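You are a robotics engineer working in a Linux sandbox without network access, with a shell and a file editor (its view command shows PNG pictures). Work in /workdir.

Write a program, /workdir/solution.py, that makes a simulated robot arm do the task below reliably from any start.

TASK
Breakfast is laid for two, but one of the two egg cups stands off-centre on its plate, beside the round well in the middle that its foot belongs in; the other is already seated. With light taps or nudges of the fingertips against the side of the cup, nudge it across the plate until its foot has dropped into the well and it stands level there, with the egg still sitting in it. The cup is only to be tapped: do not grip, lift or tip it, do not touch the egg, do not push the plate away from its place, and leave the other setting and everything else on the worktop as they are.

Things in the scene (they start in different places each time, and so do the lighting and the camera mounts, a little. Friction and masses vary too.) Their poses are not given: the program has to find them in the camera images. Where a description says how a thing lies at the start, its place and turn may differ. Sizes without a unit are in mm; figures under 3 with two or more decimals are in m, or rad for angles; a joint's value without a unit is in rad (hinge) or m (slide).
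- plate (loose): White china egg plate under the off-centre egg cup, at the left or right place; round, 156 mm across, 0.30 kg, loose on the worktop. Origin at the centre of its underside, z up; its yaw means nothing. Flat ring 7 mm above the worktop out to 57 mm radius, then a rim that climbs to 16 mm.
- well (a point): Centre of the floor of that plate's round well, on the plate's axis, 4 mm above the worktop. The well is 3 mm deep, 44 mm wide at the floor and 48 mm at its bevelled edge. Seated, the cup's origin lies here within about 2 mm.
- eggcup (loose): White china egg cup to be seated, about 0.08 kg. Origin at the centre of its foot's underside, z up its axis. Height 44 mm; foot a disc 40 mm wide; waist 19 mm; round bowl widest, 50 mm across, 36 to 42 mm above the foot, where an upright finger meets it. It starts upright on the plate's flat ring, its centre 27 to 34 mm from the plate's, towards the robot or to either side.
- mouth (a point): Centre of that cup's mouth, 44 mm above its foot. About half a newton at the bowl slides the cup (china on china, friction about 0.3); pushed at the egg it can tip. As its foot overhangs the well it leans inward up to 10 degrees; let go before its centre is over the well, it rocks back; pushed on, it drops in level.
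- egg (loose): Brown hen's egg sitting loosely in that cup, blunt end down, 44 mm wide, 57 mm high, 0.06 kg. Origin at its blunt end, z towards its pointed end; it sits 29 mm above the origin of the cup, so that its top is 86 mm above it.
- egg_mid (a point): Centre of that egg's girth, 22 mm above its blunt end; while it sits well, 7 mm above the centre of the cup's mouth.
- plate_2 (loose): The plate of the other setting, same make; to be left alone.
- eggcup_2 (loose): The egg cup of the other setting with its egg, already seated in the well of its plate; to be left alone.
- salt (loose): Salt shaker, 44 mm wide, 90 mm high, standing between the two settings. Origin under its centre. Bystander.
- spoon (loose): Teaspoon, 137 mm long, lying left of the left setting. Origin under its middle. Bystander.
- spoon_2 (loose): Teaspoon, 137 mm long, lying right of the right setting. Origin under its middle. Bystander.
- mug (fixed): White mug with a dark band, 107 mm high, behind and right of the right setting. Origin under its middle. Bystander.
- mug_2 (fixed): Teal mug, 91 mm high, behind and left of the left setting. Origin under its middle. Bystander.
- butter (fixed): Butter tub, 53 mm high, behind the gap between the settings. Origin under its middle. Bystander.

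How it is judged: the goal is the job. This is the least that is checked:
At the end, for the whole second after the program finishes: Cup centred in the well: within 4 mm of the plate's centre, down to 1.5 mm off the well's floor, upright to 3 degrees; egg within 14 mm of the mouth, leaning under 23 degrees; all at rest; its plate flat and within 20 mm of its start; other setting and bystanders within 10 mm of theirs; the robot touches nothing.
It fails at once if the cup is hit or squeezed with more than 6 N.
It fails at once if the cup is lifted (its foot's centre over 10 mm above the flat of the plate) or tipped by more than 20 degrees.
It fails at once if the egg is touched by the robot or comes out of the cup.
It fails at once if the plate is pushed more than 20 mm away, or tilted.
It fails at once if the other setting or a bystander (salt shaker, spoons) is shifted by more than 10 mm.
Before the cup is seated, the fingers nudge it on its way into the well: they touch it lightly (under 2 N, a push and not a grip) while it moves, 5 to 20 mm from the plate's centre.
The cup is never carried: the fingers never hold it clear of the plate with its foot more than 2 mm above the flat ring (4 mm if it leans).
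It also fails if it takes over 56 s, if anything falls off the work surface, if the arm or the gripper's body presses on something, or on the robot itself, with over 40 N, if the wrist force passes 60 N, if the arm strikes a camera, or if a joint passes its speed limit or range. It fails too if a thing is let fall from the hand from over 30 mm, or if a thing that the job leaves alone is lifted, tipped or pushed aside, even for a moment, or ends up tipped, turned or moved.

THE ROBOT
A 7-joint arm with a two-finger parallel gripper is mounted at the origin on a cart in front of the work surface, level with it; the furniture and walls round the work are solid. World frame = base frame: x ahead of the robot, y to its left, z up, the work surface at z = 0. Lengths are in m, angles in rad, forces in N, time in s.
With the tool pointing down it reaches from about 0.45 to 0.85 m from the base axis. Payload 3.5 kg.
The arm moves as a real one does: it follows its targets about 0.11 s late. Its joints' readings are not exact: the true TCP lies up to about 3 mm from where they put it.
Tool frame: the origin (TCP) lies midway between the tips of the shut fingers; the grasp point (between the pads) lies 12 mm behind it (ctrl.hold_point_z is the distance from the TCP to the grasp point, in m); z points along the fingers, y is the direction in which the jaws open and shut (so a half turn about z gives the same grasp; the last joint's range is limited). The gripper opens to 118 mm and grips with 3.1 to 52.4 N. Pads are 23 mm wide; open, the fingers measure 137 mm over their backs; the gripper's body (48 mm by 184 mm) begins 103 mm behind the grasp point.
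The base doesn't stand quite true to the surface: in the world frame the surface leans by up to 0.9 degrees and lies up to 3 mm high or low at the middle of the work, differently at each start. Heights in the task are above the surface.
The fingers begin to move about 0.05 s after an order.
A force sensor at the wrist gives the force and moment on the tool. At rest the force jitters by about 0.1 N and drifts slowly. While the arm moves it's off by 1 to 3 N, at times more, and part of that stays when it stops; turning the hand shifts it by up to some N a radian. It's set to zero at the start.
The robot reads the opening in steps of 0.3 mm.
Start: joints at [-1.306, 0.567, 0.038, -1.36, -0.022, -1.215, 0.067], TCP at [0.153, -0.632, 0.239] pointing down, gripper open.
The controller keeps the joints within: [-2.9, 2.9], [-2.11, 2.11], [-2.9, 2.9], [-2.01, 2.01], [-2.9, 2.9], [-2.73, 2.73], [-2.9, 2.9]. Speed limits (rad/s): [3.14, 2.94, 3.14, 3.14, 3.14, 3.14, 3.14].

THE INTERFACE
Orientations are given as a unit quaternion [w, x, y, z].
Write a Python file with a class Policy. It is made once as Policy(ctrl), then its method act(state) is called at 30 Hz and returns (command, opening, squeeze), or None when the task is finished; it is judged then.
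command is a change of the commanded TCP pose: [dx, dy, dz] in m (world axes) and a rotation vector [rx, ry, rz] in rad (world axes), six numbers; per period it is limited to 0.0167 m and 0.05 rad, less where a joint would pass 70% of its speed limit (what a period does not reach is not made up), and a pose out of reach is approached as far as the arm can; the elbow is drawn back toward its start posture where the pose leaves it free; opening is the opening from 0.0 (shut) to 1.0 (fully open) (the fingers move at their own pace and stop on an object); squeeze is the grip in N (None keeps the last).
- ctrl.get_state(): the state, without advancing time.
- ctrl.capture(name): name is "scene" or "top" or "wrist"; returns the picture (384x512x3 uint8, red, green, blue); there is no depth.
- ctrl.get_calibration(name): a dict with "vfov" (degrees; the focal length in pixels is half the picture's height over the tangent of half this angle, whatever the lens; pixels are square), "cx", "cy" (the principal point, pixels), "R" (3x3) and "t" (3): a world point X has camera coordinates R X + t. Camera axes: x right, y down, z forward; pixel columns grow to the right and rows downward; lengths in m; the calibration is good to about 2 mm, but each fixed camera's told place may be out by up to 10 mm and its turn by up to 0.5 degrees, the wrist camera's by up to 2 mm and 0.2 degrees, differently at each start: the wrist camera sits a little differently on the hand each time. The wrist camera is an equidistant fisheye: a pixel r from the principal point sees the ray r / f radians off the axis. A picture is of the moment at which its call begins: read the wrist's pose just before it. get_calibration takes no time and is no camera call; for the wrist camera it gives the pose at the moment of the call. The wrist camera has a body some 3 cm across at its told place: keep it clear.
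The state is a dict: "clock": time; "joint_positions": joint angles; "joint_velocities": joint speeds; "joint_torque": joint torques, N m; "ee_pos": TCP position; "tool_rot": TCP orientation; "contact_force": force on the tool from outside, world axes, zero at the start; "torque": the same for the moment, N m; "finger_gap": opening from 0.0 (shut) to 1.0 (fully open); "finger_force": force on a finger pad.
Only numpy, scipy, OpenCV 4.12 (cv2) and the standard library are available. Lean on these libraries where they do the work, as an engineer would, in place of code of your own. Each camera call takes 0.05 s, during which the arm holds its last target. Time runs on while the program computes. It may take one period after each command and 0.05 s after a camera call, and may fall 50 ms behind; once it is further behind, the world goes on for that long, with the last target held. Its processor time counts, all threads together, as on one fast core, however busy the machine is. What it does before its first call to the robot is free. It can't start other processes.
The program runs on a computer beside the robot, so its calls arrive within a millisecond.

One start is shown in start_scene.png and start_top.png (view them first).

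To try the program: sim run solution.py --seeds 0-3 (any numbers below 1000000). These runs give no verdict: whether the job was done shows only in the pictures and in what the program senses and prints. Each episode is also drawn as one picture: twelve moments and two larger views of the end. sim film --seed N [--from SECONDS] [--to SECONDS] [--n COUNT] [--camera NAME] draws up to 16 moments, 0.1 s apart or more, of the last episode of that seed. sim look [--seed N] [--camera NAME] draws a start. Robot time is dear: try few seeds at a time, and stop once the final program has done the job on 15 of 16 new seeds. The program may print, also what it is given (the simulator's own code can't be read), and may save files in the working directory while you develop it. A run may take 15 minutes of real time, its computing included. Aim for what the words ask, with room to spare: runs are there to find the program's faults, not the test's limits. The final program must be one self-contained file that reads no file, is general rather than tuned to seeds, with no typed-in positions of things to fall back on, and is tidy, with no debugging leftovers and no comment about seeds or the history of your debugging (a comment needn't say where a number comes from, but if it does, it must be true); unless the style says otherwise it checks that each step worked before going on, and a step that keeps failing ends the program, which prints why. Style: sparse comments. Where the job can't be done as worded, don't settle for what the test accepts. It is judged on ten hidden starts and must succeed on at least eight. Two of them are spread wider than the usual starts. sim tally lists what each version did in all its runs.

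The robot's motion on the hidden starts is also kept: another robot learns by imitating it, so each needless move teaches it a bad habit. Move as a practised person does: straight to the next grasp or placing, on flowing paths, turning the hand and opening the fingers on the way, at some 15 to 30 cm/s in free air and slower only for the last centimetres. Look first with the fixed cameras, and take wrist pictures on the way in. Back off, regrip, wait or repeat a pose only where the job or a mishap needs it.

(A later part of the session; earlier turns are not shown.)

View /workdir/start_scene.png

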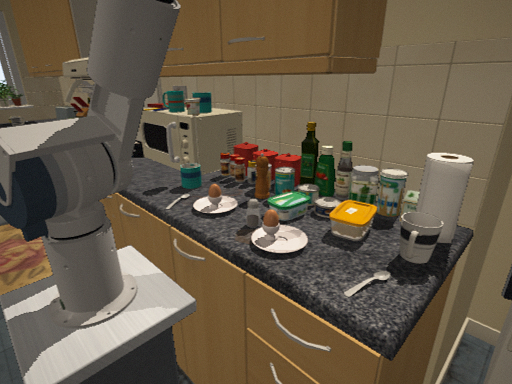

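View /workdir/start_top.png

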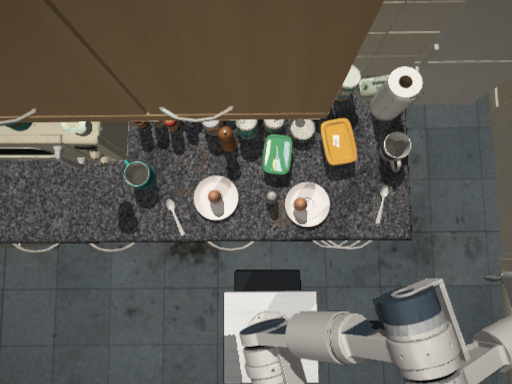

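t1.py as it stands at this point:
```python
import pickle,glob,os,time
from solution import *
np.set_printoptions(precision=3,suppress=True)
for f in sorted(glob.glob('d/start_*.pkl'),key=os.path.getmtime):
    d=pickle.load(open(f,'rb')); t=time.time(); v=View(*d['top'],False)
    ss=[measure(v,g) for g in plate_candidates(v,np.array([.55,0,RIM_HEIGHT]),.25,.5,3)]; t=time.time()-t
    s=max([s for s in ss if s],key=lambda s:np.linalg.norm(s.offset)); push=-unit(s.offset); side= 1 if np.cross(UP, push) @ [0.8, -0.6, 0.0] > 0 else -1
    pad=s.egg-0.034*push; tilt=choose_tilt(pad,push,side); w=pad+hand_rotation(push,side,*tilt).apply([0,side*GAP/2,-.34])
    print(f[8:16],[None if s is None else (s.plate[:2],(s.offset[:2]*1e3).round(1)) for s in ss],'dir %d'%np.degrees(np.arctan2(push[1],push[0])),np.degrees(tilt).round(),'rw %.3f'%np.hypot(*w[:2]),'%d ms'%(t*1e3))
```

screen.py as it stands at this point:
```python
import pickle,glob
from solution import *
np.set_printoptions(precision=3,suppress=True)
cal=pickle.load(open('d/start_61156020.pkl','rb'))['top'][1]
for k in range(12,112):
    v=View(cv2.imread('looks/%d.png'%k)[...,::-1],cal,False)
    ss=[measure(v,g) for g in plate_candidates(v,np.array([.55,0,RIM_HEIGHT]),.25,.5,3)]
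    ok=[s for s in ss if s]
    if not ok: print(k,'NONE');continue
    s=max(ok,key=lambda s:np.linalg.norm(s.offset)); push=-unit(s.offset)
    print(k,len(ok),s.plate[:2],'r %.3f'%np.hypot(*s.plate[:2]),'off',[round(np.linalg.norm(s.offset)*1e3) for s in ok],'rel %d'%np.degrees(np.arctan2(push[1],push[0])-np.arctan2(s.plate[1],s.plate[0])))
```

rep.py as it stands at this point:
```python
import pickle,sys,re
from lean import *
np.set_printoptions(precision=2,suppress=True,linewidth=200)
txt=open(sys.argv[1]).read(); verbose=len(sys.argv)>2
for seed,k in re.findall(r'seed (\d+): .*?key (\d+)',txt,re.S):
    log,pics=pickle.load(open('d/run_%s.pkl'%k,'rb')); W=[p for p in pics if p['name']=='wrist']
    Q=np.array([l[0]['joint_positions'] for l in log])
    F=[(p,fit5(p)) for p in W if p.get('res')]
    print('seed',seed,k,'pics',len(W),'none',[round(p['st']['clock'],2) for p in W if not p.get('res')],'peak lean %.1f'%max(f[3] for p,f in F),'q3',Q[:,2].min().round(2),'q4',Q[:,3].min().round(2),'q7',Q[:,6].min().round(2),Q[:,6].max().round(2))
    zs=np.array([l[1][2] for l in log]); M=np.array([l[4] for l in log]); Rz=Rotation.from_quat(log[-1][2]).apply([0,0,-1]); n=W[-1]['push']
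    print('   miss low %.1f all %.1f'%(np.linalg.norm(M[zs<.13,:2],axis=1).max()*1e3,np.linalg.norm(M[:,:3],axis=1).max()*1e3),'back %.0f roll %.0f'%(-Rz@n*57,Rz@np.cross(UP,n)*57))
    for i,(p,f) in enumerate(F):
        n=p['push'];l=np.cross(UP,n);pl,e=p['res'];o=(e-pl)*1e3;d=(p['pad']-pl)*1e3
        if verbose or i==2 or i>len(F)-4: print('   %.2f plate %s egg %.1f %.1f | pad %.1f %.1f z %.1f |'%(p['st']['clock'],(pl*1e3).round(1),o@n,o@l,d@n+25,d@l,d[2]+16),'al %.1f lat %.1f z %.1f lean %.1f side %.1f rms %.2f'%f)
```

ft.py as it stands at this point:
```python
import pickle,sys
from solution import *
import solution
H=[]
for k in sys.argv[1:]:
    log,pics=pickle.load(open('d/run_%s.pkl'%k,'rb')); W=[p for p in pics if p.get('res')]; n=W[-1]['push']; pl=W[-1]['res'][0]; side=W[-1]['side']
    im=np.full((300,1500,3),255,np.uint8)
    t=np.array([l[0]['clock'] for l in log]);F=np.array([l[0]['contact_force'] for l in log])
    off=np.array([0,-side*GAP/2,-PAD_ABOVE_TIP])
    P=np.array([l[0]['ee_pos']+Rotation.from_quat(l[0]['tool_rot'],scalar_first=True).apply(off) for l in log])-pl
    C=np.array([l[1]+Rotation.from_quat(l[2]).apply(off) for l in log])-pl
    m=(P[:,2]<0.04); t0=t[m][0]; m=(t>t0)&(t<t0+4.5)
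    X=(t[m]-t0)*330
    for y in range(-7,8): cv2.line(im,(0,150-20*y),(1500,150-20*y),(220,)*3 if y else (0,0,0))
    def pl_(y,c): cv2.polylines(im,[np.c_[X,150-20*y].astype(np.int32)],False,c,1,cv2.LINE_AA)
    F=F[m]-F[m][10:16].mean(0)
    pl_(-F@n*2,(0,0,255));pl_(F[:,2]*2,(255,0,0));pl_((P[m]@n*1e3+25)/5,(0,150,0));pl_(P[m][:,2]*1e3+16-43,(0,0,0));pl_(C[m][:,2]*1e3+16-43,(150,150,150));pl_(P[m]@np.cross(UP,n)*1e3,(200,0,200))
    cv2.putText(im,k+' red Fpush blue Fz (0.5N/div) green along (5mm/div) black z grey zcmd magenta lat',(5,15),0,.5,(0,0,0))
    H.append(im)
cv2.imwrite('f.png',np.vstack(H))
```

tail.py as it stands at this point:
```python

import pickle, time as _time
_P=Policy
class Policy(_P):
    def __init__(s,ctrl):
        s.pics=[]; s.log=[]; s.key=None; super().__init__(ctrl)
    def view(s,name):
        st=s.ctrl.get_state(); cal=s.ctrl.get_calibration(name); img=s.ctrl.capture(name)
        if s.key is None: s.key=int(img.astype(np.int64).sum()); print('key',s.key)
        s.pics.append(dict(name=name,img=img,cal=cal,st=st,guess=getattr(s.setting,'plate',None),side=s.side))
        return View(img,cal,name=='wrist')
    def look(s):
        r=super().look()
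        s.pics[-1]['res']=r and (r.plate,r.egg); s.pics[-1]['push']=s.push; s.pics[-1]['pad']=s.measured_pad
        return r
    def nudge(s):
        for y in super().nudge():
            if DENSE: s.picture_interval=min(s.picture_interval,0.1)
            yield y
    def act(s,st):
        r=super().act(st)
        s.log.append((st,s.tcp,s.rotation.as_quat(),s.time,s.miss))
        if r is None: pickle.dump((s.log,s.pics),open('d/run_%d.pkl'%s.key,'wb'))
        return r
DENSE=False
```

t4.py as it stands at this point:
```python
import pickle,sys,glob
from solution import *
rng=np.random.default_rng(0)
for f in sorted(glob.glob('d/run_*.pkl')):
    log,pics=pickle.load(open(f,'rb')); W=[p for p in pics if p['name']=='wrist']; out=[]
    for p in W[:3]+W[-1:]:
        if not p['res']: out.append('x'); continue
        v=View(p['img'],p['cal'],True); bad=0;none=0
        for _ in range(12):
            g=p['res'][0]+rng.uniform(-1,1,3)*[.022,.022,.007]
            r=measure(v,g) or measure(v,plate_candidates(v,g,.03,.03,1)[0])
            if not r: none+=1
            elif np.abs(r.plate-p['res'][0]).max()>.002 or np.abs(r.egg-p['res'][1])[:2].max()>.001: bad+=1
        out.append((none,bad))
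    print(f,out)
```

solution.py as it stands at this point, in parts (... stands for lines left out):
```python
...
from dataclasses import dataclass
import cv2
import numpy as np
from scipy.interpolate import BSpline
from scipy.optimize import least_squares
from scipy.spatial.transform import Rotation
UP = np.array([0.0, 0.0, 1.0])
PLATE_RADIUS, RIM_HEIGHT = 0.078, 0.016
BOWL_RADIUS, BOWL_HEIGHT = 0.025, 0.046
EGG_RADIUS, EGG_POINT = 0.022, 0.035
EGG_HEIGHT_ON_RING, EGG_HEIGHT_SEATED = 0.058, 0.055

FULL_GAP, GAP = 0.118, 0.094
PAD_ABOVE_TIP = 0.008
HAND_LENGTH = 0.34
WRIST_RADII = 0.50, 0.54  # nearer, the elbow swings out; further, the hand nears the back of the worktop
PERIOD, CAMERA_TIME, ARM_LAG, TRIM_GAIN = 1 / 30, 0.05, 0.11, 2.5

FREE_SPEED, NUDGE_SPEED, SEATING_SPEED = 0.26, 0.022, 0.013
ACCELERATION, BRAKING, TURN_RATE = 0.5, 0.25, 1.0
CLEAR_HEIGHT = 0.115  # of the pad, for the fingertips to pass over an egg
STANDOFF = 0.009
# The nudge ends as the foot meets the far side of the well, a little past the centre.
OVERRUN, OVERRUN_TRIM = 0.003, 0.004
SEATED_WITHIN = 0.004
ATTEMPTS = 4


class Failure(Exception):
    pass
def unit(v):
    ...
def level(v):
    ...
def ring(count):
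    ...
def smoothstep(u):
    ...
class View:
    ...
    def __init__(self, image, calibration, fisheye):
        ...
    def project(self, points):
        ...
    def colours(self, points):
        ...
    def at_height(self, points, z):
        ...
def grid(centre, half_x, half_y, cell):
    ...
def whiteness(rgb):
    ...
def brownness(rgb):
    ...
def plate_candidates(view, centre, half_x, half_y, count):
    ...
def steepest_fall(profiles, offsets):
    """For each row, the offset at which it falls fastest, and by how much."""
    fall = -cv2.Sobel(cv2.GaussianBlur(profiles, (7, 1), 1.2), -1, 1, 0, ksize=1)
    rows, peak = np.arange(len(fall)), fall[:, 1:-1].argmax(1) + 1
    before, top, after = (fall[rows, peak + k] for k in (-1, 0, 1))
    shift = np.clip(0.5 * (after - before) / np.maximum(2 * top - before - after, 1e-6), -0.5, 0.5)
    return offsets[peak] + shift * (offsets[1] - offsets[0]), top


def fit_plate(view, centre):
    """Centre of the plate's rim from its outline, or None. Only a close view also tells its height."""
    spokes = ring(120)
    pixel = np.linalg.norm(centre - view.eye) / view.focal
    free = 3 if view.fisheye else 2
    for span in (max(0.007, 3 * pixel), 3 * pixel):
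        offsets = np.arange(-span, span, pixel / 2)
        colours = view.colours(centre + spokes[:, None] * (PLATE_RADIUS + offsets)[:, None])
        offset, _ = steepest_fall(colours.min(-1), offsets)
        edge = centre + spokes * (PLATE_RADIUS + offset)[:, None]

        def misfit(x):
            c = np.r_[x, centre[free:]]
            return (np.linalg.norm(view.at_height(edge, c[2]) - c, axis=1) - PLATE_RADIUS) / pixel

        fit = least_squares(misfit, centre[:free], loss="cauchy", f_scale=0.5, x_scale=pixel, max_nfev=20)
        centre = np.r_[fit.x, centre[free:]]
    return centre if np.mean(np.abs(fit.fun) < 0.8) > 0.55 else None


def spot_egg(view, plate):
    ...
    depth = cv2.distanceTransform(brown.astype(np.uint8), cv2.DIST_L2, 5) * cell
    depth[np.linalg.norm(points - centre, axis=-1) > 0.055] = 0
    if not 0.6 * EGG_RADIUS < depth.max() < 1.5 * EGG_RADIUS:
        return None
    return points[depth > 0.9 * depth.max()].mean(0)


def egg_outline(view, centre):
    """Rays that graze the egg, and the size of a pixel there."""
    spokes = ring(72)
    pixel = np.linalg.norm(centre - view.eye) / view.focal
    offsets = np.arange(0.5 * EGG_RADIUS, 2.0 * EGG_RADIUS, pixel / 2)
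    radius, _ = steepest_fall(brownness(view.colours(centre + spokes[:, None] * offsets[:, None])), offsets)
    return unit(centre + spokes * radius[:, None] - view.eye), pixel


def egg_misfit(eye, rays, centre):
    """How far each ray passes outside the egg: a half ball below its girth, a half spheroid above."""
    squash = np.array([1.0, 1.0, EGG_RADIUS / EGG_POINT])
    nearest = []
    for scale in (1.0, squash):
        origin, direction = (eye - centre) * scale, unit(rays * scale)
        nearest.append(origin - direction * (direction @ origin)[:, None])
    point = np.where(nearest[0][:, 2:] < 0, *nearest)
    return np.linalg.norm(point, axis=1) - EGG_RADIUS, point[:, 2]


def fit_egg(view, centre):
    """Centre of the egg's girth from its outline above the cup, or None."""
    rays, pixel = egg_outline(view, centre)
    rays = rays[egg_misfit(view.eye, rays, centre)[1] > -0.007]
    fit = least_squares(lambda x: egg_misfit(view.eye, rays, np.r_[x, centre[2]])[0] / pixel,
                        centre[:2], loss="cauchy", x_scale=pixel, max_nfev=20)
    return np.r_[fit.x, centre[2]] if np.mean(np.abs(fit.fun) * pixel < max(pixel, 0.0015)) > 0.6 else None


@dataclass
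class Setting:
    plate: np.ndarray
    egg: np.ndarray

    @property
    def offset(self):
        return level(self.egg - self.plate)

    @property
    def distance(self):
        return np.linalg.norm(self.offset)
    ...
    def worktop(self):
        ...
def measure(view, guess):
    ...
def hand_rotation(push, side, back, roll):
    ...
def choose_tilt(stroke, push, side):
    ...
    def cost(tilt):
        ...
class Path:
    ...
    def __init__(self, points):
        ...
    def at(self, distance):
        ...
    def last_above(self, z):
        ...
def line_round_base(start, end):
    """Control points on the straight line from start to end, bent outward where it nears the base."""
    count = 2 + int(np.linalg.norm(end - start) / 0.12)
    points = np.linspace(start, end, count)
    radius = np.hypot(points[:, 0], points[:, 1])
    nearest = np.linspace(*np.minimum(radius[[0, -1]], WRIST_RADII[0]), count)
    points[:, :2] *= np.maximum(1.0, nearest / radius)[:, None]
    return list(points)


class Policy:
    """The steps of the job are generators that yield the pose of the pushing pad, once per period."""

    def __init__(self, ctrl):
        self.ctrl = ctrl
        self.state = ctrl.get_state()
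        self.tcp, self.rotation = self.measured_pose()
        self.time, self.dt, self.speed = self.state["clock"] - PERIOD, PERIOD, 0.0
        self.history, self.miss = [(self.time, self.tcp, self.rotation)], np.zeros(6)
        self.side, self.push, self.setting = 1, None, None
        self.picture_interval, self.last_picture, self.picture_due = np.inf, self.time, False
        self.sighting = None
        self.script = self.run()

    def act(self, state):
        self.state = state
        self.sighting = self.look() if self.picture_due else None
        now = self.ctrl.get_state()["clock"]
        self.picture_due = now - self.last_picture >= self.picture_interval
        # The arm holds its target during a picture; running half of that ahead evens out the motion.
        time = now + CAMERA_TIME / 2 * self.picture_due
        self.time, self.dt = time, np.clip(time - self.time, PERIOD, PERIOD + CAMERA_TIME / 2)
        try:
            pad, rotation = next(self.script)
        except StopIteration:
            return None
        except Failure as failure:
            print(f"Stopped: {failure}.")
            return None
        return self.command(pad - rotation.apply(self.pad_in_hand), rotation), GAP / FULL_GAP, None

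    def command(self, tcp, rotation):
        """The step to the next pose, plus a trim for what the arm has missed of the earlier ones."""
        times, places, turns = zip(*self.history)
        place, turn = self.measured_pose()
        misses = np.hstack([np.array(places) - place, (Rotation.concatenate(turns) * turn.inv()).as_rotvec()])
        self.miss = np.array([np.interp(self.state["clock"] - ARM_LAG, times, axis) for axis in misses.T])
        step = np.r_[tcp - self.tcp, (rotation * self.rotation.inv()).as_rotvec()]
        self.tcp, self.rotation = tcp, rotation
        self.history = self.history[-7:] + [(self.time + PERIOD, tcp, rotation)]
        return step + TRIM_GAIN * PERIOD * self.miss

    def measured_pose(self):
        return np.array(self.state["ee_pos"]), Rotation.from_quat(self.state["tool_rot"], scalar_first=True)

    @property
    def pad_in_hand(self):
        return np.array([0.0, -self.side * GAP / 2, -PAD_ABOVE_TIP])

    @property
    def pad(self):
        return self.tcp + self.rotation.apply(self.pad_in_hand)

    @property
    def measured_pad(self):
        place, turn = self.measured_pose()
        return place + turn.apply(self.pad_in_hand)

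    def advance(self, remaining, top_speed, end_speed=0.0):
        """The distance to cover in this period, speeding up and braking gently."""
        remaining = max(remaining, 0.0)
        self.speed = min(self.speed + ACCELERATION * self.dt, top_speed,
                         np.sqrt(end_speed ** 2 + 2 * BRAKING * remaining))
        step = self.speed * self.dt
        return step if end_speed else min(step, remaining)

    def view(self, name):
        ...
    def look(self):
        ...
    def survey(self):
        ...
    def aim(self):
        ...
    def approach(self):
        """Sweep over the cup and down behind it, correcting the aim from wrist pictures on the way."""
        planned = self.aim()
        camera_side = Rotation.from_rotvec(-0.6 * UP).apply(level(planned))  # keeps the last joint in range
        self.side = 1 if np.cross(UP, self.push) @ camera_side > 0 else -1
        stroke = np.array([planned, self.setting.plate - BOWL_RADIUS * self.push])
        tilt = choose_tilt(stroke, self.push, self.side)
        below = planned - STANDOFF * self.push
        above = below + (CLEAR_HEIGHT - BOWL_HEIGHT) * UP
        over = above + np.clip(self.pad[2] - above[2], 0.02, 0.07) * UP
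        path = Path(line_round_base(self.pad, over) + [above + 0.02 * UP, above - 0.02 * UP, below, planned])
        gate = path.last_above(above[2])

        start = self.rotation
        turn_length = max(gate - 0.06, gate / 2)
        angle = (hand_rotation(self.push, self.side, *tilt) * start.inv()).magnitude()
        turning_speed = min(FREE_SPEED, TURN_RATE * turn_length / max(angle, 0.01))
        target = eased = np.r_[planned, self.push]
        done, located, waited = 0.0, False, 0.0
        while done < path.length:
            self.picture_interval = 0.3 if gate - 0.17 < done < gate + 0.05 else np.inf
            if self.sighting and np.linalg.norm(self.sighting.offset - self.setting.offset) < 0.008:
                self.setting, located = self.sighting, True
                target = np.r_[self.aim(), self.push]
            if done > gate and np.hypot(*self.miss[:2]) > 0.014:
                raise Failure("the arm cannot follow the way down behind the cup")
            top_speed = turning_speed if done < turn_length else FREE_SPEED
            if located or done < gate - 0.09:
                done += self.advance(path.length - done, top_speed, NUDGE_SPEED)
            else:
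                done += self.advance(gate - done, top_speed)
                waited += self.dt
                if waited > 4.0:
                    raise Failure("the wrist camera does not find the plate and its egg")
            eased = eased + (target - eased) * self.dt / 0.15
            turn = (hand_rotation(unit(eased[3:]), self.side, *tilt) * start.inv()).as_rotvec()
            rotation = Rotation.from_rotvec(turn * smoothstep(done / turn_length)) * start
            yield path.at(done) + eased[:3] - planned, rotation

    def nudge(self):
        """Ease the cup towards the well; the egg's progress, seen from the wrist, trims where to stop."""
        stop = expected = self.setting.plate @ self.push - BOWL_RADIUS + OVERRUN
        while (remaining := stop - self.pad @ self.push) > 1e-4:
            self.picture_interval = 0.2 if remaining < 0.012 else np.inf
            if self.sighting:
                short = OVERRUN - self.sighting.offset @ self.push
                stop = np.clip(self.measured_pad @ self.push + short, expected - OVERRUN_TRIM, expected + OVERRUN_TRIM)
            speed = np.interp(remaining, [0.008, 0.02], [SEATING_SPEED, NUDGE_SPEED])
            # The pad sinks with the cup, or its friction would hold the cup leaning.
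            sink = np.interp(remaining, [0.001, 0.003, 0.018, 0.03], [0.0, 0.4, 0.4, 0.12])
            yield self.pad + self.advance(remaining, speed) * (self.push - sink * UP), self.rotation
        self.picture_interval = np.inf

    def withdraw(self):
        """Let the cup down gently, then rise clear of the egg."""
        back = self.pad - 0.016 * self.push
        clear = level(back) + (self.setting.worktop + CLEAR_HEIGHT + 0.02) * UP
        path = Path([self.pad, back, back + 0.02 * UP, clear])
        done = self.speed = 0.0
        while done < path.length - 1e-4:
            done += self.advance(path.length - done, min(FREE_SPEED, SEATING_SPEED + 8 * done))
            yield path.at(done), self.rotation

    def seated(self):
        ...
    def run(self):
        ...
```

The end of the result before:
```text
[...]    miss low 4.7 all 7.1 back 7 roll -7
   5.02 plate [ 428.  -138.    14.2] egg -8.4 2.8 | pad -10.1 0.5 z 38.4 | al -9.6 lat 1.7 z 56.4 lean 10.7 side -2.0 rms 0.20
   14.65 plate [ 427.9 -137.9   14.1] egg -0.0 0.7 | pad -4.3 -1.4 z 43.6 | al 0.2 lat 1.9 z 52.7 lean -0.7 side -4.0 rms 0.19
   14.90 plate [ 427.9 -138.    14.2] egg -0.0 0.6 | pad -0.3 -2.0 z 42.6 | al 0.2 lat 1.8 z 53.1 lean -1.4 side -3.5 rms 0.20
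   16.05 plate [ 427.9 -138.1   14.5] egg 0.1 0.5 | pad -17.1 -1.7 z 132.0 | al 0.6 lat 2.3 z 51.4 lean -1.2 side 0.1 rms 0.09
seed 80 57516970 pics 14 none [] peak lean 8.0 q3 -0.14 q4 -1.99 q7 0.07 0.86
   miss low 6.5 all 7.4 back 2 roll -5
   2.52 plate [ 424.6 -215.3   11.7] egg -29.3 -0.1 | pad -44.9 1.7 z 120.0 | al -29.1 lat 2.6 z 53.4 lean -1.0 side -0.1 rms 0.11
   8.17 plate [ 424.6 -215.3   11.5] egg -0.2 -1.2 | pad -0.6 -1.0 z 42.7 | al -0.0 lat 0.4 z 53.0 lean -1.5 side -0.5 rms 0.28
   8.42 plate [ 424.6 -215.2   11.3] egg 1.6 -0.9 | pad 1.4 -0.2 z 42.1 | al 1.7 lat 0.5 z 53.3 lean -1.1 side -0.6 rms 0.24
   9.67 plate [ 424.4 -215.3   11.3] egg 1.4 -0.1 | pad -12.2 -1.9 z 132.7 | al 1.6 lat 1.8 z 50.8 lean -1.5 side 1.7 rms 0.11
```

```bash
cd /workdir; python3 - <<'E'
import pickle
from solution import *
L=[]
for k,i in ((56035389,0),(56035389,1),(56035389,2),(50385217,6),(57558631,6),(61220744,6)):
    log,pics=pickle.load(open('d/run_%d.pkl'%k,'rb')); p=[p for p in pics if p['name']=='wrist'][i]
    v=View(p['img'],p['cal'],True); im=cv2.resize(p['img'],None,fx=1.25,fy=1.25)
    g=p['guess']; pl=fit_plate(v,g); pl2=fit_plate(v,plate_candidates(v,g,.03,.03,1)[0]); print(k,i,g,pl,pl2,None if pl2 is None else spot_egg(v,pl2))
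    for u in v.project(g+ring(40)*PLATE_RADIUS): cv2.circle(im,tuple(int(a*1.25) for a in u),1,(255,0,0))
    if p['res']:
        rays,_=egg_outline(v,p['res'][1])
        for u in v.project(v.eye+rays*.1): cv2.circle(im,tuple(int(a*1.25) for a in u),1,(0,255,0))
    L.append(im)
cv2.imwrite('w.png',np.vstack([np.hstack(L[:3]),np.hstack(L[3:])])[...,::-1])
E
```

View /workdir/w.png

```text
56035389 0 [ 0.43667401 -0.13771709  0.016     ] [ 0.42864386 -0.13805448  0.01877776] None None
56035389 1 [ 0.43667401 -0.13771709  0.016     ] [ 0.42999321 -0.1375868   0.01722914] [ 0.42991863 -0.13795386  0.01795871] [ 0.43337317 -0.16613567  0.05995871]
56035389 2 [ 0.43667401 -0.13771709  0.016     ] [ 0.42777801 -0.13896936  0.0132192 ] [ 0.42777868 -0.13898492  0.01322367] [ 0.43077868 -0.16798492  0.05522367]
50385217 6 [0.41308887 0.15803617 0.01873716] [0.41345505 0.15827906 0.01857003] [0.41345443 0.15827714 0.01857996] [0.40614674 0.15935406 0.06057996]
57558631 6 [0.42067263 0.06550825 0.0170823 ] [0.42087233 0.06577265 0.01755676] [0.42087392 0.06577527 0.01753776] [0.41298821 0.06508956 0.05953776]
61220744 6 [ 0.41387949 -0.21595009  0.01345692] [ 0.41324707 -0.21611593  0.01342913] [ 0.41324707 -0.21611593  0.01342913] [ 0.41634384 -0.20850303  0.05542913]
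```

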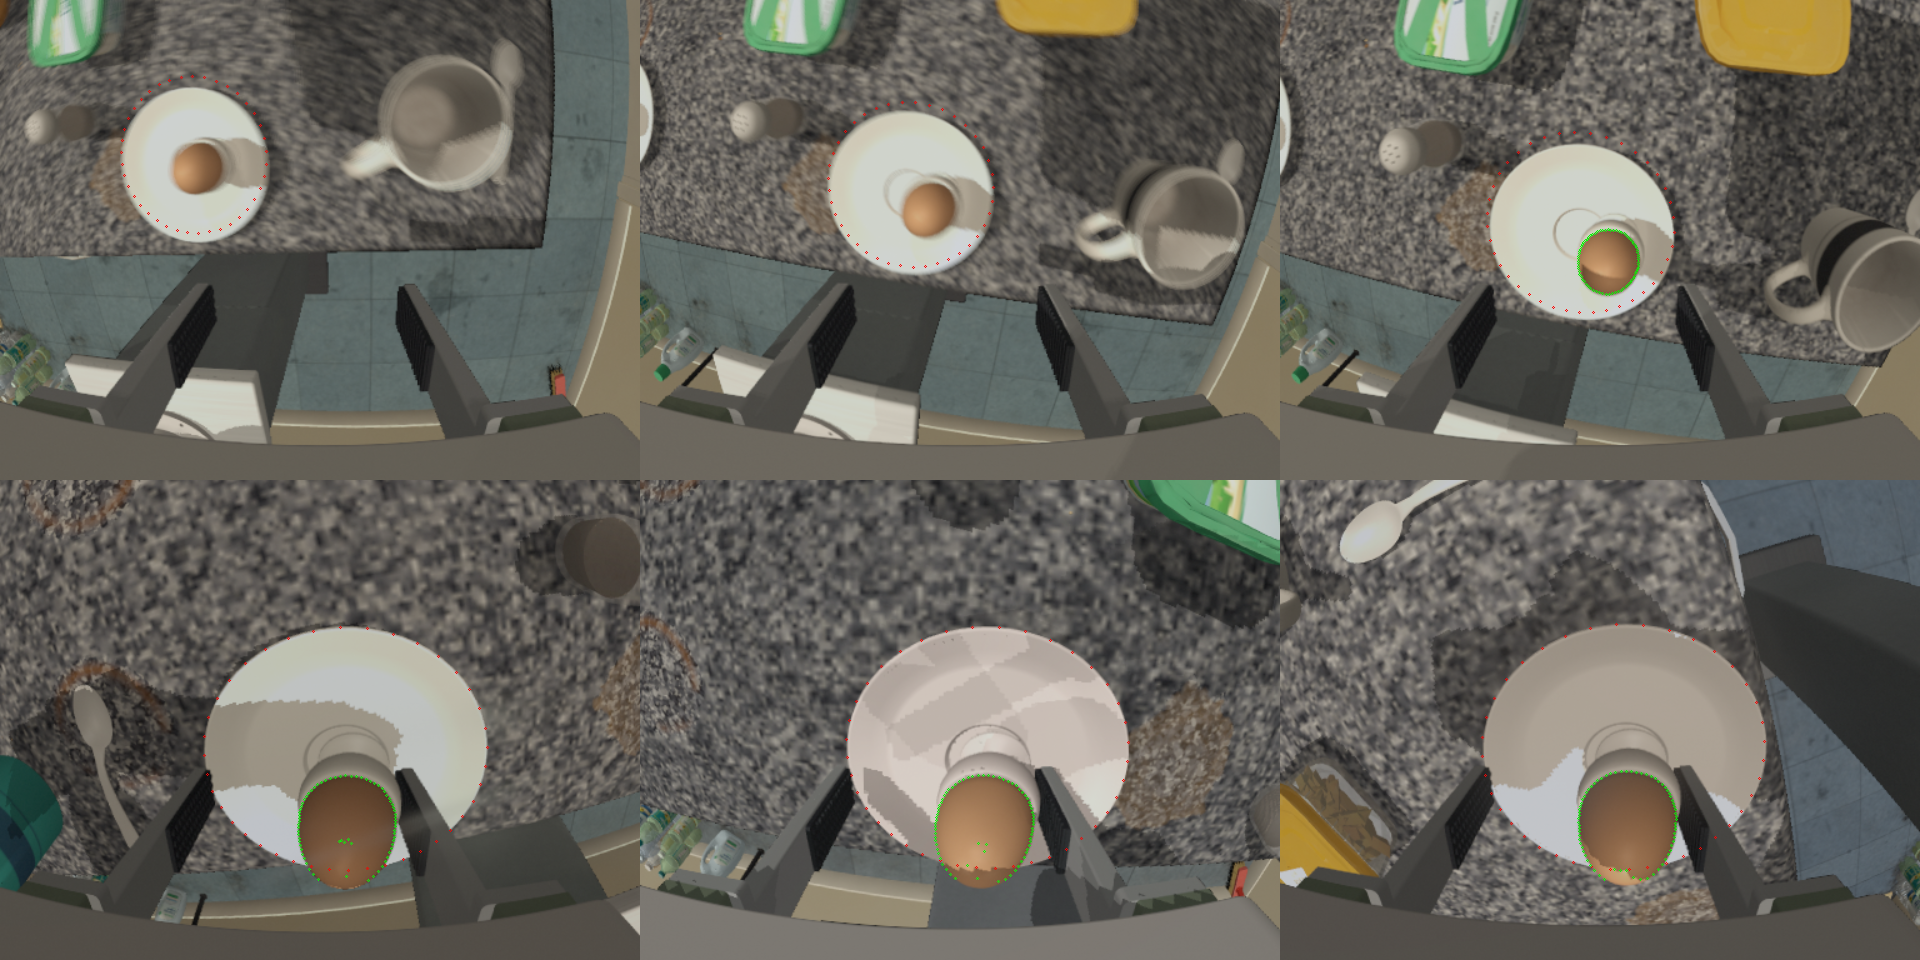

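```bash
cd /workdir; python3 - <<'E'
s=open('solution.py').read()
a=s.index("def egg_outline"); b=s.index("def egg_misfit")
s=s[:a]+'''def egg_outline(view, centre):
    """Rays that graze the egg, and the size of a pixel there."""
    sight = unit(centre - view.eye)
    across = unit(np.cross(sight, view.R[0]))
    spokes = ring(72) @ np.array([across, np.cross(sight, across), sight])
    pixel = np.linalg.norm(centre - view.eye) / view.focal
    offsets = np.arange(0.5 * EGG_RADIUS, 1.7 * EGG_RADIUS, pixel / 2)
    radius, _ = steepest_fall(brownness(view.colours(centre + spokes[:, None] * offsets[:, None])), offsets)
    return unit(centre + spokes * radius[:, None] - view.eye), pixel


'''+s[b:]
a=s.index("def fit_egg"); b=s.index("@dataclass")
s=s[:a]+'''def fit_egg(view, centre):
    """Centre of the egg's girth from its outline above the cup, or None. Blur may shrink the outline."""
    for _ in range(2):
        rays, pixel = egg_outline(view, centre)
        rays = rays[egg_misfit(view.eye, rays, centre)[1] > -0.007]

        def misfit(x):
            return (egg_misfit(view.eye, rays, np.r_[x[:2], centre[2]])[0] + x[2]) / pixel

        fit = least_squares(misfit, np.r_[centre[:2], 0.0], loss="cauchy", x_scale=pixel, max_nfev=20)
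        centre = np.r_[fit.x[:2], centre[2]]
    agreeing = np.mean(np.abs(fit.fun) * pixel < max(pixel, 0.002))
    return centre if agreeing > 0.6 and abs(fit.x[2]) < 0.005 else None


'''+s[b:]
s=s.replace('''    """For each row, the offset at which it falls fastest, and by how much."""''','''    """For each row, the offset at which it falls fastest."""''')
s=s.replace("(offsets[1] - offsets[0]), top","(offsets[1] - offsets[0])").replace("offset, _ = steepest","offset = steepest").replace("radius, _ = steepest","radius = steepest")
s=s.replace("< 0.8) > 0.55","< 1.2) > 0.6")
s=s.replace("0.26, 0.022, 0.013","0.26, 0.022, 0.01")
s=s.replace('''# The nudge ends as the foot meets the far side of the well, a little past the centre.
OVERRUN, OVERRUN_TRIM = 0.003, 0.004''','''EGG_OVERRUN = 0.0017  # past the plate's centre; the foot is then near the far side of the well
PAD_OVERRUN = 0.008''')
a=s.index("    def nudge"); b=s.index("    def withdraw")
s=s[:a]+'''    def nudge(self):
        """Ease the cup on until its egg is seen just past the plate's centre, or the pad is well past it."""
        home = self.setting.plate @ self.push - BOWL_RADIUS
        while (short := home - self.pad @ self.push) > -PAD_OVERRUN:
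            if self.sighting and self.sighting.offset @ self.push > EGG_OVERRUN:
                break
            self.picture_interval = 0.13 if short < 0.001 else np.inf
            speed = np.interp(short, [0.0, 0.015], [SEATING_SPEED, NUDGE_SPEED])
            # The pad sinks with the cup, or its friction would hold the cup leaning.
            sink = np.interp(short, [-0.003, 0.0, 0.015, 0.027], [0.0, 0.4, 0.4, 0.12])
            yield self.pad + self.advance(np.inf, speed) * (self.push - sink * UP), self.rotation
        self.picture_interval = np.inf

'''+s[b:]
a=s.index("    @property\n    def measured_pad"); b=s.index("    def advance")
s=s[:a]+s[b:]
open('solution.py','w').write(s)
t=open('tail.py').read()
t=t.replace("    def nudge(s):","""    @property
    def measured_pad(self):
        place, turn = self.measured_pose()
        return place + turn.apply(self.pad_in_hand)
    def nudge(s):""")
open('tail.py','w').write(t)
E
cat > t5.py <<'E'
import pickle,sys,glob,time
from solution import *
import solution
ls=solution.least_squares; last=[]
def spy(*a,**k):
    r=ls(*a,**k); last.append(r); return r
solution.least_squares=spy
rng=np.random.default_rng(0);T=[];fp=[]
for f in sorted(glob.glob('d/run_*.pkl')):
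    log,pics=pickle.load(open(f,'rb')); W=[p for p in pics if p['name']=='wrist']; out=[]
    for p in W[:3]+W[-2:]:
        v=View(p['img'],p['cal'],True); last.clear(); t=time.process_time(); r=measure(v,p['guess']) or measure(v,plate_candidates(v,p['guess'],.03,.03,1)[0]); T.append(time.process_time()-t)
        if not r: out.append('NONE'); continue
        n=p['push']; out.append('[%d %d s%.1f| %.1f %.1f]'%(100*np.mean(abs(last[-3].fun)<1.2),100*np.mean(abs(last[-1].fun)<2),last[-1].x[2]*1e3,r.offset@n*1e3,r.offset@np.cross(UP,n)*1e3))
        for _ in range(6):
            g=r.plate+rng.uniform(-1,1,3)*[.035,.035,.007]; last.clear(); c=fit_plate(v,g)
            if np.abs(last[-1].x-r.plate).max()>.003: fp.append(np.mean(abs(last[-1].fun)<1.2))
    print(f[6:14],*out)
print(max(T),np.sort(fp)[-12:])
E
python3 t5.py; python3 t1.py 2>&1 | head -3; python3 screen.py | awk '{print $2}' | sort | uniq -c
```

```text
50385217 [94 86 s0.6| -32.7 0.3] [100 100 s0.6| -33.1 -0.4] [100 100 s0.4| -33.2 0.4] [90 100 s0.1| -0.4 1.1] [100 100 s0.4| 1.9 1.0]
53040361 [92 100 s0.2| -31.2 -0.8] [100 100 s0.3| -31.0 0.1] [97 100 s0.3| -30.9 -0.0] [96 100 s0.1| 2.2 0.9] [95 100 s0.3| 1.8 0.5]
53495807 [72 100 s1.7| -27.4 0.4] [98 100 s1.3| -31.4 4.4] [98 100 s0.6| -32.1 1.0] [95 100 s0.1| 1.3 0.9] [95 100 s0.3| 1.7 0.3]
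54104208 [85 100 s0.4| -29.0 0.3] [95 100 s0.3| -28.9 0.2] [96 100 s0.3| -28.9 -0.1] [92 100 s0.0| 2.2 1.2] [96 100 s0.3| 2.2 0.9]
56035389 [90 100 s1.9| -28.4 0.6] [100 100 s2.0| -28.9 -0.0] [100 100 s0.5| -29.5 -0.3] [93 100 s0.2| -0.0 0.9] [96 100 s0.3| 0.2 0.7]
56601681 [99 100 s0.4| -28.0 -0.1] [100 100 s0.3| -27.8 -0.2] [99 100 s0.3| -27.6 -0.3] [92 100 s0.2| 0.3 0.7] [100 100 s0.3| 1.7 0.9]
57516970 [60 100 s0.5| -31.2 -14.9] [99 100 s0.6| -28.8 1.1] [100 100 s0.4| -29.3 0.3] [95 100 s0.2| 1.7 -0.5] [92 100 s0.5| 1.4 -0.0]
57558631 [100 100 s0.9| -32.0 -1.0] [100 100 s1.0| -32.0 0.7] [100 100 s0.5| -32.3 0.4] [89 100 s0.1| -0.4 1.3] [100 100 s0.4| 0.6 0.6]
61156162 [90 100 s0.2| -33.5 -0.2] [99 100 s0.3| -32.9 -0.1] [100 100 s0.1| -32.6 -0.1] [90 100 s0.1| 2.4 -0.1] [97 100 s0.2| 2.2 -0.1]
61220744 [72 100 s0.9| -28.1 -1.7] [100 100 s0.4| -26.3 4.4] [99 100 s0.2| -26.8 0.2] [86 100 s0.1| 0.8 1.0] [100 100 s0.3| 1.0 0.4]
61608656 [93 100 s0.4| -31.8 -0.6] [100 100 s0.6| -31.3 0.0] [94 100 s0.3| -31.1 0.0] [96 100 s0.1| 3.0 0.6] [95 100 s0.4| 2.9 0.4]
61785801 [78 77 s0.5| -28.2 -0.9] [96 100 s0.3| -28.1 0.2] [95 100 s0.2| -28.0 -0.0] [95 100 s0.0| 3.2 -0.1] [96 100 s0.1| 2.7 -0.1]
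62961774 [100 100 s0.3| -28.6 -0.8] [100 100 s0.3| -28.3 -0.0] [97 100 s0.2| -28.2 -0.1] [94 100 s0.2| 2.1 0.4] [97 100 s0.3| 2.8 0.5]
0.02710150000000011 [0.58333333 0.59166667 0.59166667 0.59166667 0.6        0.60833333
 0.60833333 0.61666667 0.65       0.65       0.675      0.69166667]
Traceback (most recent call last):
  File "/workdir/t1.py", line 8, in <module>
    pad=s.egg-0.034*push; tilt=choose_tilt(pad,push,side); w=pad+hand_rotation(push,side,*tilt).apply([0,side*GAP/2,-.34])
```

```bash
cd /workdir; python3 - <<'E'
s=open('solution.py').read()
s=s.replace('''    for span in (max(0.007, 3 * pixel), 3 * pixel):
        offsets = np.arange(-span, span, pixel / 2)
''','''    span = max(0.008, 4 * pixel)
    offsets = np.arange(-span, span, pixel / 2)
    for _ in range(3):
''')
s=s.replace("< 1.2) > 0.6","< 1.0) > 0.6")
s=s.replace("0.3 if gate - 0.17 < done < gate + 0.05","0.3 if gate - 0.12 < done < gate + 0.05").replace("done < gate - 0.09","done < gate - 0.08")
open('solution.py','w').write(s)
E
sed -i 's/<1.2/<1.0/g' t5.py; python3 t5.py;  python3 screen.py | awk '{print $2}' | sort | uniq -c
cat solution.py tail.py > dbg.py; sim run dbg.py --seeds 60,89,25,80,97 | tee out.txt | grep -v drawn; python3 rep.py out.txt v; python3 ft.py $(grep -o 'key [0-9]*' out.txt | cut -d' ' -f2)
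```

View /workdir/f.png

```text
50385217 [91 86 s0.7| -32.7 0.0] [100 100 s0.6| -33.1 -0.4] [100 100 s0.4| -33.2 0.4] [83 100 s0.2| -0.4 1.0] [99 100 s0.4| 1.9 1.0]
53040361 [88 100 s0.2| -31.2 -0.8] [100 100 s0.3| -31.0 0.1] [95 100 s0.3| -30.9 -0.0] [95 100 s0.1| 2.2 0.9] [93 100 s0.3| 1.8 0.5]
53495807 [98 100 s1.2| -31.7 0.2] [97 100 s1.3| -31.4 4.4] [96 100 s0.6| -32.1 1.0] [89 100 s0.1| 1.3 0.9] [93 100 s0.3| 1.7 0.3]
54104208 [79 100 s0.4| -29.0 0.3] [93 100 s0.3| -28.9 0.2] [92 100 s0.3| -28.9 -0.1] [91 100 s0.0| 2.2 1.2] [94 100 s0.3| 2.2 0.9]
56035389 [69 100 s2.0| -28.5 -0.7] [84 100 s2.0| -28.7 -0.4] [100 100 s0.5| -29.5 -0.3] [90 100 s0.2| -0.0 0.8] [96 100 s0.3| 0.2 0.7]
56601681 [96 100 s0.4| -28.0 -0.1] [97 100 s0.3| -27.8 -0.2] [93 100 s0.3| -27.6 -0.3] [80 100 s0.1| 0.2 0.6] [98 100 s0.3| 1.7 0.9]
57516970 [87 100 s0.7| -28.8 0.3] [96 100 s0.6| -28.8 1.1] [96 100 s0.4| -29.3 0.4] [84 100 s0.2| 1.6 -0.5] [88 100 s0.5| 1.4 -0.0]
57558631 [100 100 s0.9| -32.0 -1.0] [100 100 s1.0| -32.0 0.7] [99 100 s0.5| -32.3 0.4] [83 100 s0.1| -0.4 1.3] [100 100 s0.4| 0.6 0.6]
61156162 [85 100 s0.2| -33.5 -0.3] [96 100 s0.3| -32.9 -0.1] [100 100 s0.1| -32.6 -0.1] [82 100 s0.1| 2.3 -0.1] [96 100 s0.2| 2.2 -0.1]
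61220744 [90 100 s0.6| -26.7 2.0] [100 100 s0.4| -26.3 4.4] [97 100 s0.2| -26.8 0.2] [80 100 s0.1| 0.9 0.9] [100 100 s0.3| 1.0 0.4]
61608656 [92 100 s0.4| -31.8 -0.6] [100 100 s0.6| -31.3 0.0] [90 100 s0.3| -31.1 0.0] [91 100 s0.1| 2.9 0.6] [93 100 s0.4| 2.9 0.4]
61785801 [73 77 s0.5| -28.2 -0.9] [95 100 s0.3| -28.1 0.2] [92 100 s0.2| -28.0 -0.0] [94 100 s0.0| 3.2 -0.1] [95 100 s0.1| 2.7 -0.1]
62961774 [100 100 s0.3| -28.6 -0.8] [100 100 s0.3| -28.3 -0.0] [94 100 s0.2| -28.2 -0.1] [91 100 s0.2| 2.1 0.4] [97 100 s0.3| 2.8 0.5]
0.030430671999999603 [0.3        0.3        0.30833333 0.31666667 0.33333333 0.33333333
 0.36666667 0.375      0.38333333 0.39166667 0.4        0.40833333]
    100 2
seed 60: ran (8.7 s)
  peaks (forces smoothed over 0.04 s; joint_speed as a share of its limit): {'wrist_N': 1.76, 'joint_speed': 0.19}
  printed:
    key 56035389
    Cup seated; its egg is 2.3 mm from the plate's centre.
seed 89: ran (8.25 s)
  peaks (forces smoothed over 0.04 s; joint_speed as a share of its limit): {'wrist_N': 1.64, 'joint_speed': 0.36}
  printed:
    key 56601681
    Cup seated; its egg is 2.9 mm from the plate's centre.
seed 25: ran (9.37 s)
  peaks (forces smoothed over 0.04 s; joint_speed as a share of its limit): {'wrist_N': 1.79, 'joint_speed': 0.2}
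  printed:
    key 62961774
    Cup seated; its egg is 2.0 mm from the plate's centre.
seed 80: ran (10.97 s)
  peaks (forces smoothed over 0.04 s; joint_speed as a share of its limit): {'wrist_N': 1.63, 'joint_speed': 0.26}
  printed:
    key 57516970
    Cup not seated; its egg is 1.2 mm from the plate's centre.
    Cup seated; its egg is 1.3 mm from the plate's centre.
seed 97: ran (9.22 s)
  peaks (forces smoothed over 0.04 s; joint_speed as a share of its limit): {'wrist_N': 1.98, 'joint_speed': 0.19}
  printed:
    key 57558631
    Cup seated; its egg is 1.9 mm from the plate's centre.
5 run
seed 60 56035389 pics 9 none [] peak lean 8.9 q3 -0.14 q4 -2.0 q7 -0.59 0.09
   miss low 4.6 all 5.1 back 6 roll -5
   2.22 plate [ 429.5 -138.1   19.8] egg -28.7 -0.2 | pad -106.5 41.5 z 191.9 | al -15.2 lat 8.1 z 10.3 lean 8.9 side -14.6 rms 0.45
   2.57 plate [ 428.2 -138.5   13.3] egg -29.0 -0.6 | pad -46.5 -5.3 z 160.8 | al -28.1 lat 5.0 z 43.1 lean 7.5 side 1.0 rms 0.15
   2.92 plate [ 427.8 -138.7   13.5] egg -29.8 0.1 | pad -46.8 -0.8 z 86.0 | al -29.0 lat 2.7 z 53.2 lean -2.3 side 1.2 rms 0.12
   5.33 plate [ 428.  -138.1   14.3] egg -3.1 1.6 | pad -2.1 0.2 z 35.4 | al -3.6 lat 1.3 z 55.1 lean 6.2 side -3.3 rms 0.19
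   5.52 plate [ 428.  -138.1   14.3] egg -1.6 1.6 | pad -0.1 0.2 z 34.6 | al -2.0 lat 1.4 z 54.9 lean 5.3 side -3.7 rms 0.20
   5.70 plate [ 428.  -138.1   14.3] egg -0.4 0.9 | pad 1.7 0.3 z 34.1 | al -0.7 lat 0.9 z 54.7 lean 4.3 side -2.7 rms 0.17
   5.88 plate [ 428.  -138.1   14.3] egg -0.6 0.3 | pad 3.6 0.3 z 34.1 | al -0.5 lat 1.0 z 53.9 lean -0.9 side -1.6 rms 0.17
   6.07 plate [ 428.  -138.1   14.2] egg 1.2 0.1 | pad 5.4 0.2 z 34.2 | al 1.3 lat 0.7 z 54.0 lean -0.8 side -1.3 rms 0.14
   7.35 plate [ 428.  -138.3   14.7] egg 2.3 -0.0 | pad -8.5 -1.2 z 132.0 | al 2.6 lat 1.6 z 51.4 lean -1.0 side 0.8 rms 0.09
seed 89 56601681 pics 6 none [] peak lean 4.6 q3 -0.27 q4 -2.0 q7 -0.72 0.08
   miss low 5.4 all 5.9 back 1 roll 12
   2.52 plate [437.3 -93.8  18.3] egg -27.9 -0.2 | pad 8.8 -39.3 z 190.4 | al -29.0 lat -1.4 z 53.3 lean -0.4 side 0.6 rms 0.14
   2.87 plate [437.9 -93.7  18. ] egg -27.7 -0.0 | pad -44.8 1.4 z 152.6 | al -27.9 lat -2.1 z 53.4 lean 0.1 side 1.6 rms 0.11
   3.22 plate [438.  -93.1  17.7] egg -27.5 -0.6 | pad -45.7 -0.0 z 83.6 | al -27.7 lat -2.0 z 55.0 lean -0.1 side 4.4 rms 0.15
   5.50 plate [437.9 -93.1  17.9] egg 1.7 0.2 | pad -1.2 0.3 z 36.2 | al 1.2 lat 0.0 z 55.2 lean 4.6 side 2.2 rms 0.19
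   5.68 plate [437.9 -93.   18. ] egg 3.6 0.4 | pad 1.0 0.5 z 35.3 | al 3.1 lat -0.1 z 54.9 lean 3.9 side 2.3 rms 0.19
   6.90 plate [437.5 -93.4  17.8] egg 2.7 1.1 | pad -12.9 0.9 z 132.0 | al 2.3 lat -1.3 z 49.8 lean 0.7 side 2.5 rms 0.11
seed 25 62961774 pics 7 none [] peak lean 5.3 q3 -0.07 q4 -1.99 q7 -0.4 0.09
   miss low 5.6 all 6.9 back 5 roll 0
   3.42 plate [514.3 110.   16.2] egg -28.4 -0.9 | pad 11.4 -40.0 z 190.2 | al -29.1 lat -1.4 z 54.0 lean -0.1 side 0.7 rms 0.09
   3.77 plate [515.1 110.1  16. ] egg -28.3 -0.0 | pad -48.2 0.5 z 150.0 | al -28.2 lat -0.9 z 55.6 lean -2.2 side -1.7 rms 0.11
   4.12 plate [514.9 110.2  16. ] egg -28.2 -0.0 | pad -45.2 0.3 z 81.9 | al -28.2 lat -0.9 z 56.1 lean -0.6 side -0.4 rms 0.08
   6.43 plate [514.5 110.1  16.2] egg -0.2 -0.2 | pad -1.0 1.0 z 36.1 | al -0.5 lat -0.3 z 55.2 lean 5.3 side -0.8 rms 0.15
   6.62 plate [514.4 110.   16.1] egg 1.4 -0.5 | pad 0.9 1.0 z 35.4 | al 1.1 lat -0.7 z 55.0 lean 4.4 side -0.7 rms 0.16
   6.80 plate [514.5 110.   16.2] egg 3.2 -0.4 | pad 2.8 1.1 z 34.9 | al 2.9 lat -0.8 z 54.7 lean 3.7 side -0.5 rms 0.17
   8.02 plate [514.5 110.1  16. ] egg 2.0 0.3 | pad -11.8 1.4 z 131.9 | al 2.0 lat -1.0 z 51.5 lean -1.1 side -0.1 rms 0.10
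seed 80 57516970 pics 11 none [] peak lean 3.2 q3 -0.14 q4 -1.99 q7 0.07 0.88
   miss low 6.4 all 7.2 back 2 roll -5
   2.02 plate [ 423.6 -215.2   12.2] egg -29.0 0.2 | pad -83.8 -53.6 z 197.1 | al -27.3 lat 5.7 z 47.7 lean -1.6 side -1.6 rms 0.11
   2.37 plate [ 424.4 -215.4   11.9] egg -29.0 -0.4 | pad -44.8 0.8 z 155.6 | al -28.8 lat 2.5 z 51.0 lean -0.0 side -1.1 rms 0.11
   2.72 plate [ 424.6 -215.2   11.7] egg -29.3 0.1 | pad -45.7 1.2 z 84.4 | al -29.1 lat 2.2 z 54.3 lean -1.2 side -1.0 rms 0.11
   5.10 plate [ 424.9 -215.7   11.6] egg 0.3 -0.7 | pad -1.5 0.4 z 36.2 | al -0.0 lat -0.1 z 54.5 lean 3.2 side -1.0 rms 0.12
   5.28 plate [ 425.  -215.7   11.8] egg 1.8 -1.1 | pad 0.3 0.5 z 35.2 | al 1.5 lat -0.3 z 54.0 lean 2.4 side -1.4 rms 0.12
   6.50 plate [ 424.6 -215.5   11.4] egg 0.5 -1.1 | pad -13.2 -1.0 z 131.9 | al 0.6 lat 1.2 z 50.0 lean 0.0 side -0.1 rms 0.13
   6.85 plate [ 424.4 -215.3   11.5] egg 0.7 -1.2 | pad -14.8 -2.1 z 126.7 | al 0.9 lat 0.7 z 50.9 lean -0.6 side 1.8 rms 0.11
   7.20 plate [ 424.4 -215.3   11.6] egg 0.7 -1.2 | pad -17.6 -1.0 z 91.5 | al 1.0 lat 0.5 z 51.5 lean -1.4 side 0.9 rms 0.12
   8.25 plate [ 424.7 -215.3   11.5] egg 1.1 -1.1 | pad 0.5 -1.6 z 43.1 | al 1.2 lat 0.0 z 53.0 lean -1.3 side -0.8 rms 0.20
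   8.43 plate [ 424.6 -215.3   11.4] egg 2.5 -0.2 | pad 2.0 -0.1 z 42.5 | al 2.4 lat 0.7 z 53.5 lean -0.1 side -0.2 rms 0.26
   9.62 plate [ 424.4 -215.3   11.4] egg 1.3 0.0 | pad -13.0 -2.3 z 132.2 | al 1.5 lat 1.8 z 50.9 lean -1.0 side 1.8 rms 0.11
seed 97 57558631 pics 8 none [] peak lean 5.2 q3 -0.04 q4 -2.0 q7 -0.03 0.11
   miss low 3.5 all 3.5 back 5 roll -11
   2.88 plate [420.3  66.2  19.7] egg -31.9 -1.0 | pad -123.0 5.2 z 187.6 | al -27.1 lat 4.5 z 43.3 lean 0.6 side -3.8 rms 0.14
   3.23 plate [420.7  65.7  17.2] egg -32.1 0.0 | pad -47.0 -1.3 z 153.4 | al -31.7 lat 2.9 z 52.4 lean -0.2 side 1.6 rms 0.08
   3.58 plate [420.6  65.6  17.3] egg -32.3 0.3 | pad -48.5 0.2 z 83.3 | al -31.9 lat 2.1 z 54.8 lean -0.2 side -2.1 rms 0.19
   6.10 plate [420.8  65.8  17.6] egg -1.5 1.0 | pad -1.4 0.1 z 35.4 | al -2.0 lat 1.2 z 55.5 lean 5.2 side -0.5 rms 0.12
   6.28 plate [420.9  65.8  17.6] egg -0.4 0.7 | pad 0.5 0.2 z 34.7 | al -0.8 lat 0.9 z 55.3 lean 4.2 side -0.9 rms 0.09
   6.47 plate [420.9  65.7  17.5] egg 0.2 -0.0 | pad 2.5 0.2 z 34.4 | al 0.3 lat 1.0 z 54.1 lean -0.1 side -0.8 rms 0.13
   6.65 plate [420.9  65.7  17.4] egg 2.0 0.1 | pad 4.3 0.1 z 34.5 | al 2.0 lat 1.2 z 54.2 lean -0.2 side -1.2 rms 0.12
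   7.87 plate [420.7  65.9  17.9] egg 1.9 -0.0 | pad -10.8 0.2 z 131.3 | al 2.2 lat 2.1 z 51.2 lean -0.5 side 1.0 rms 0.09
```

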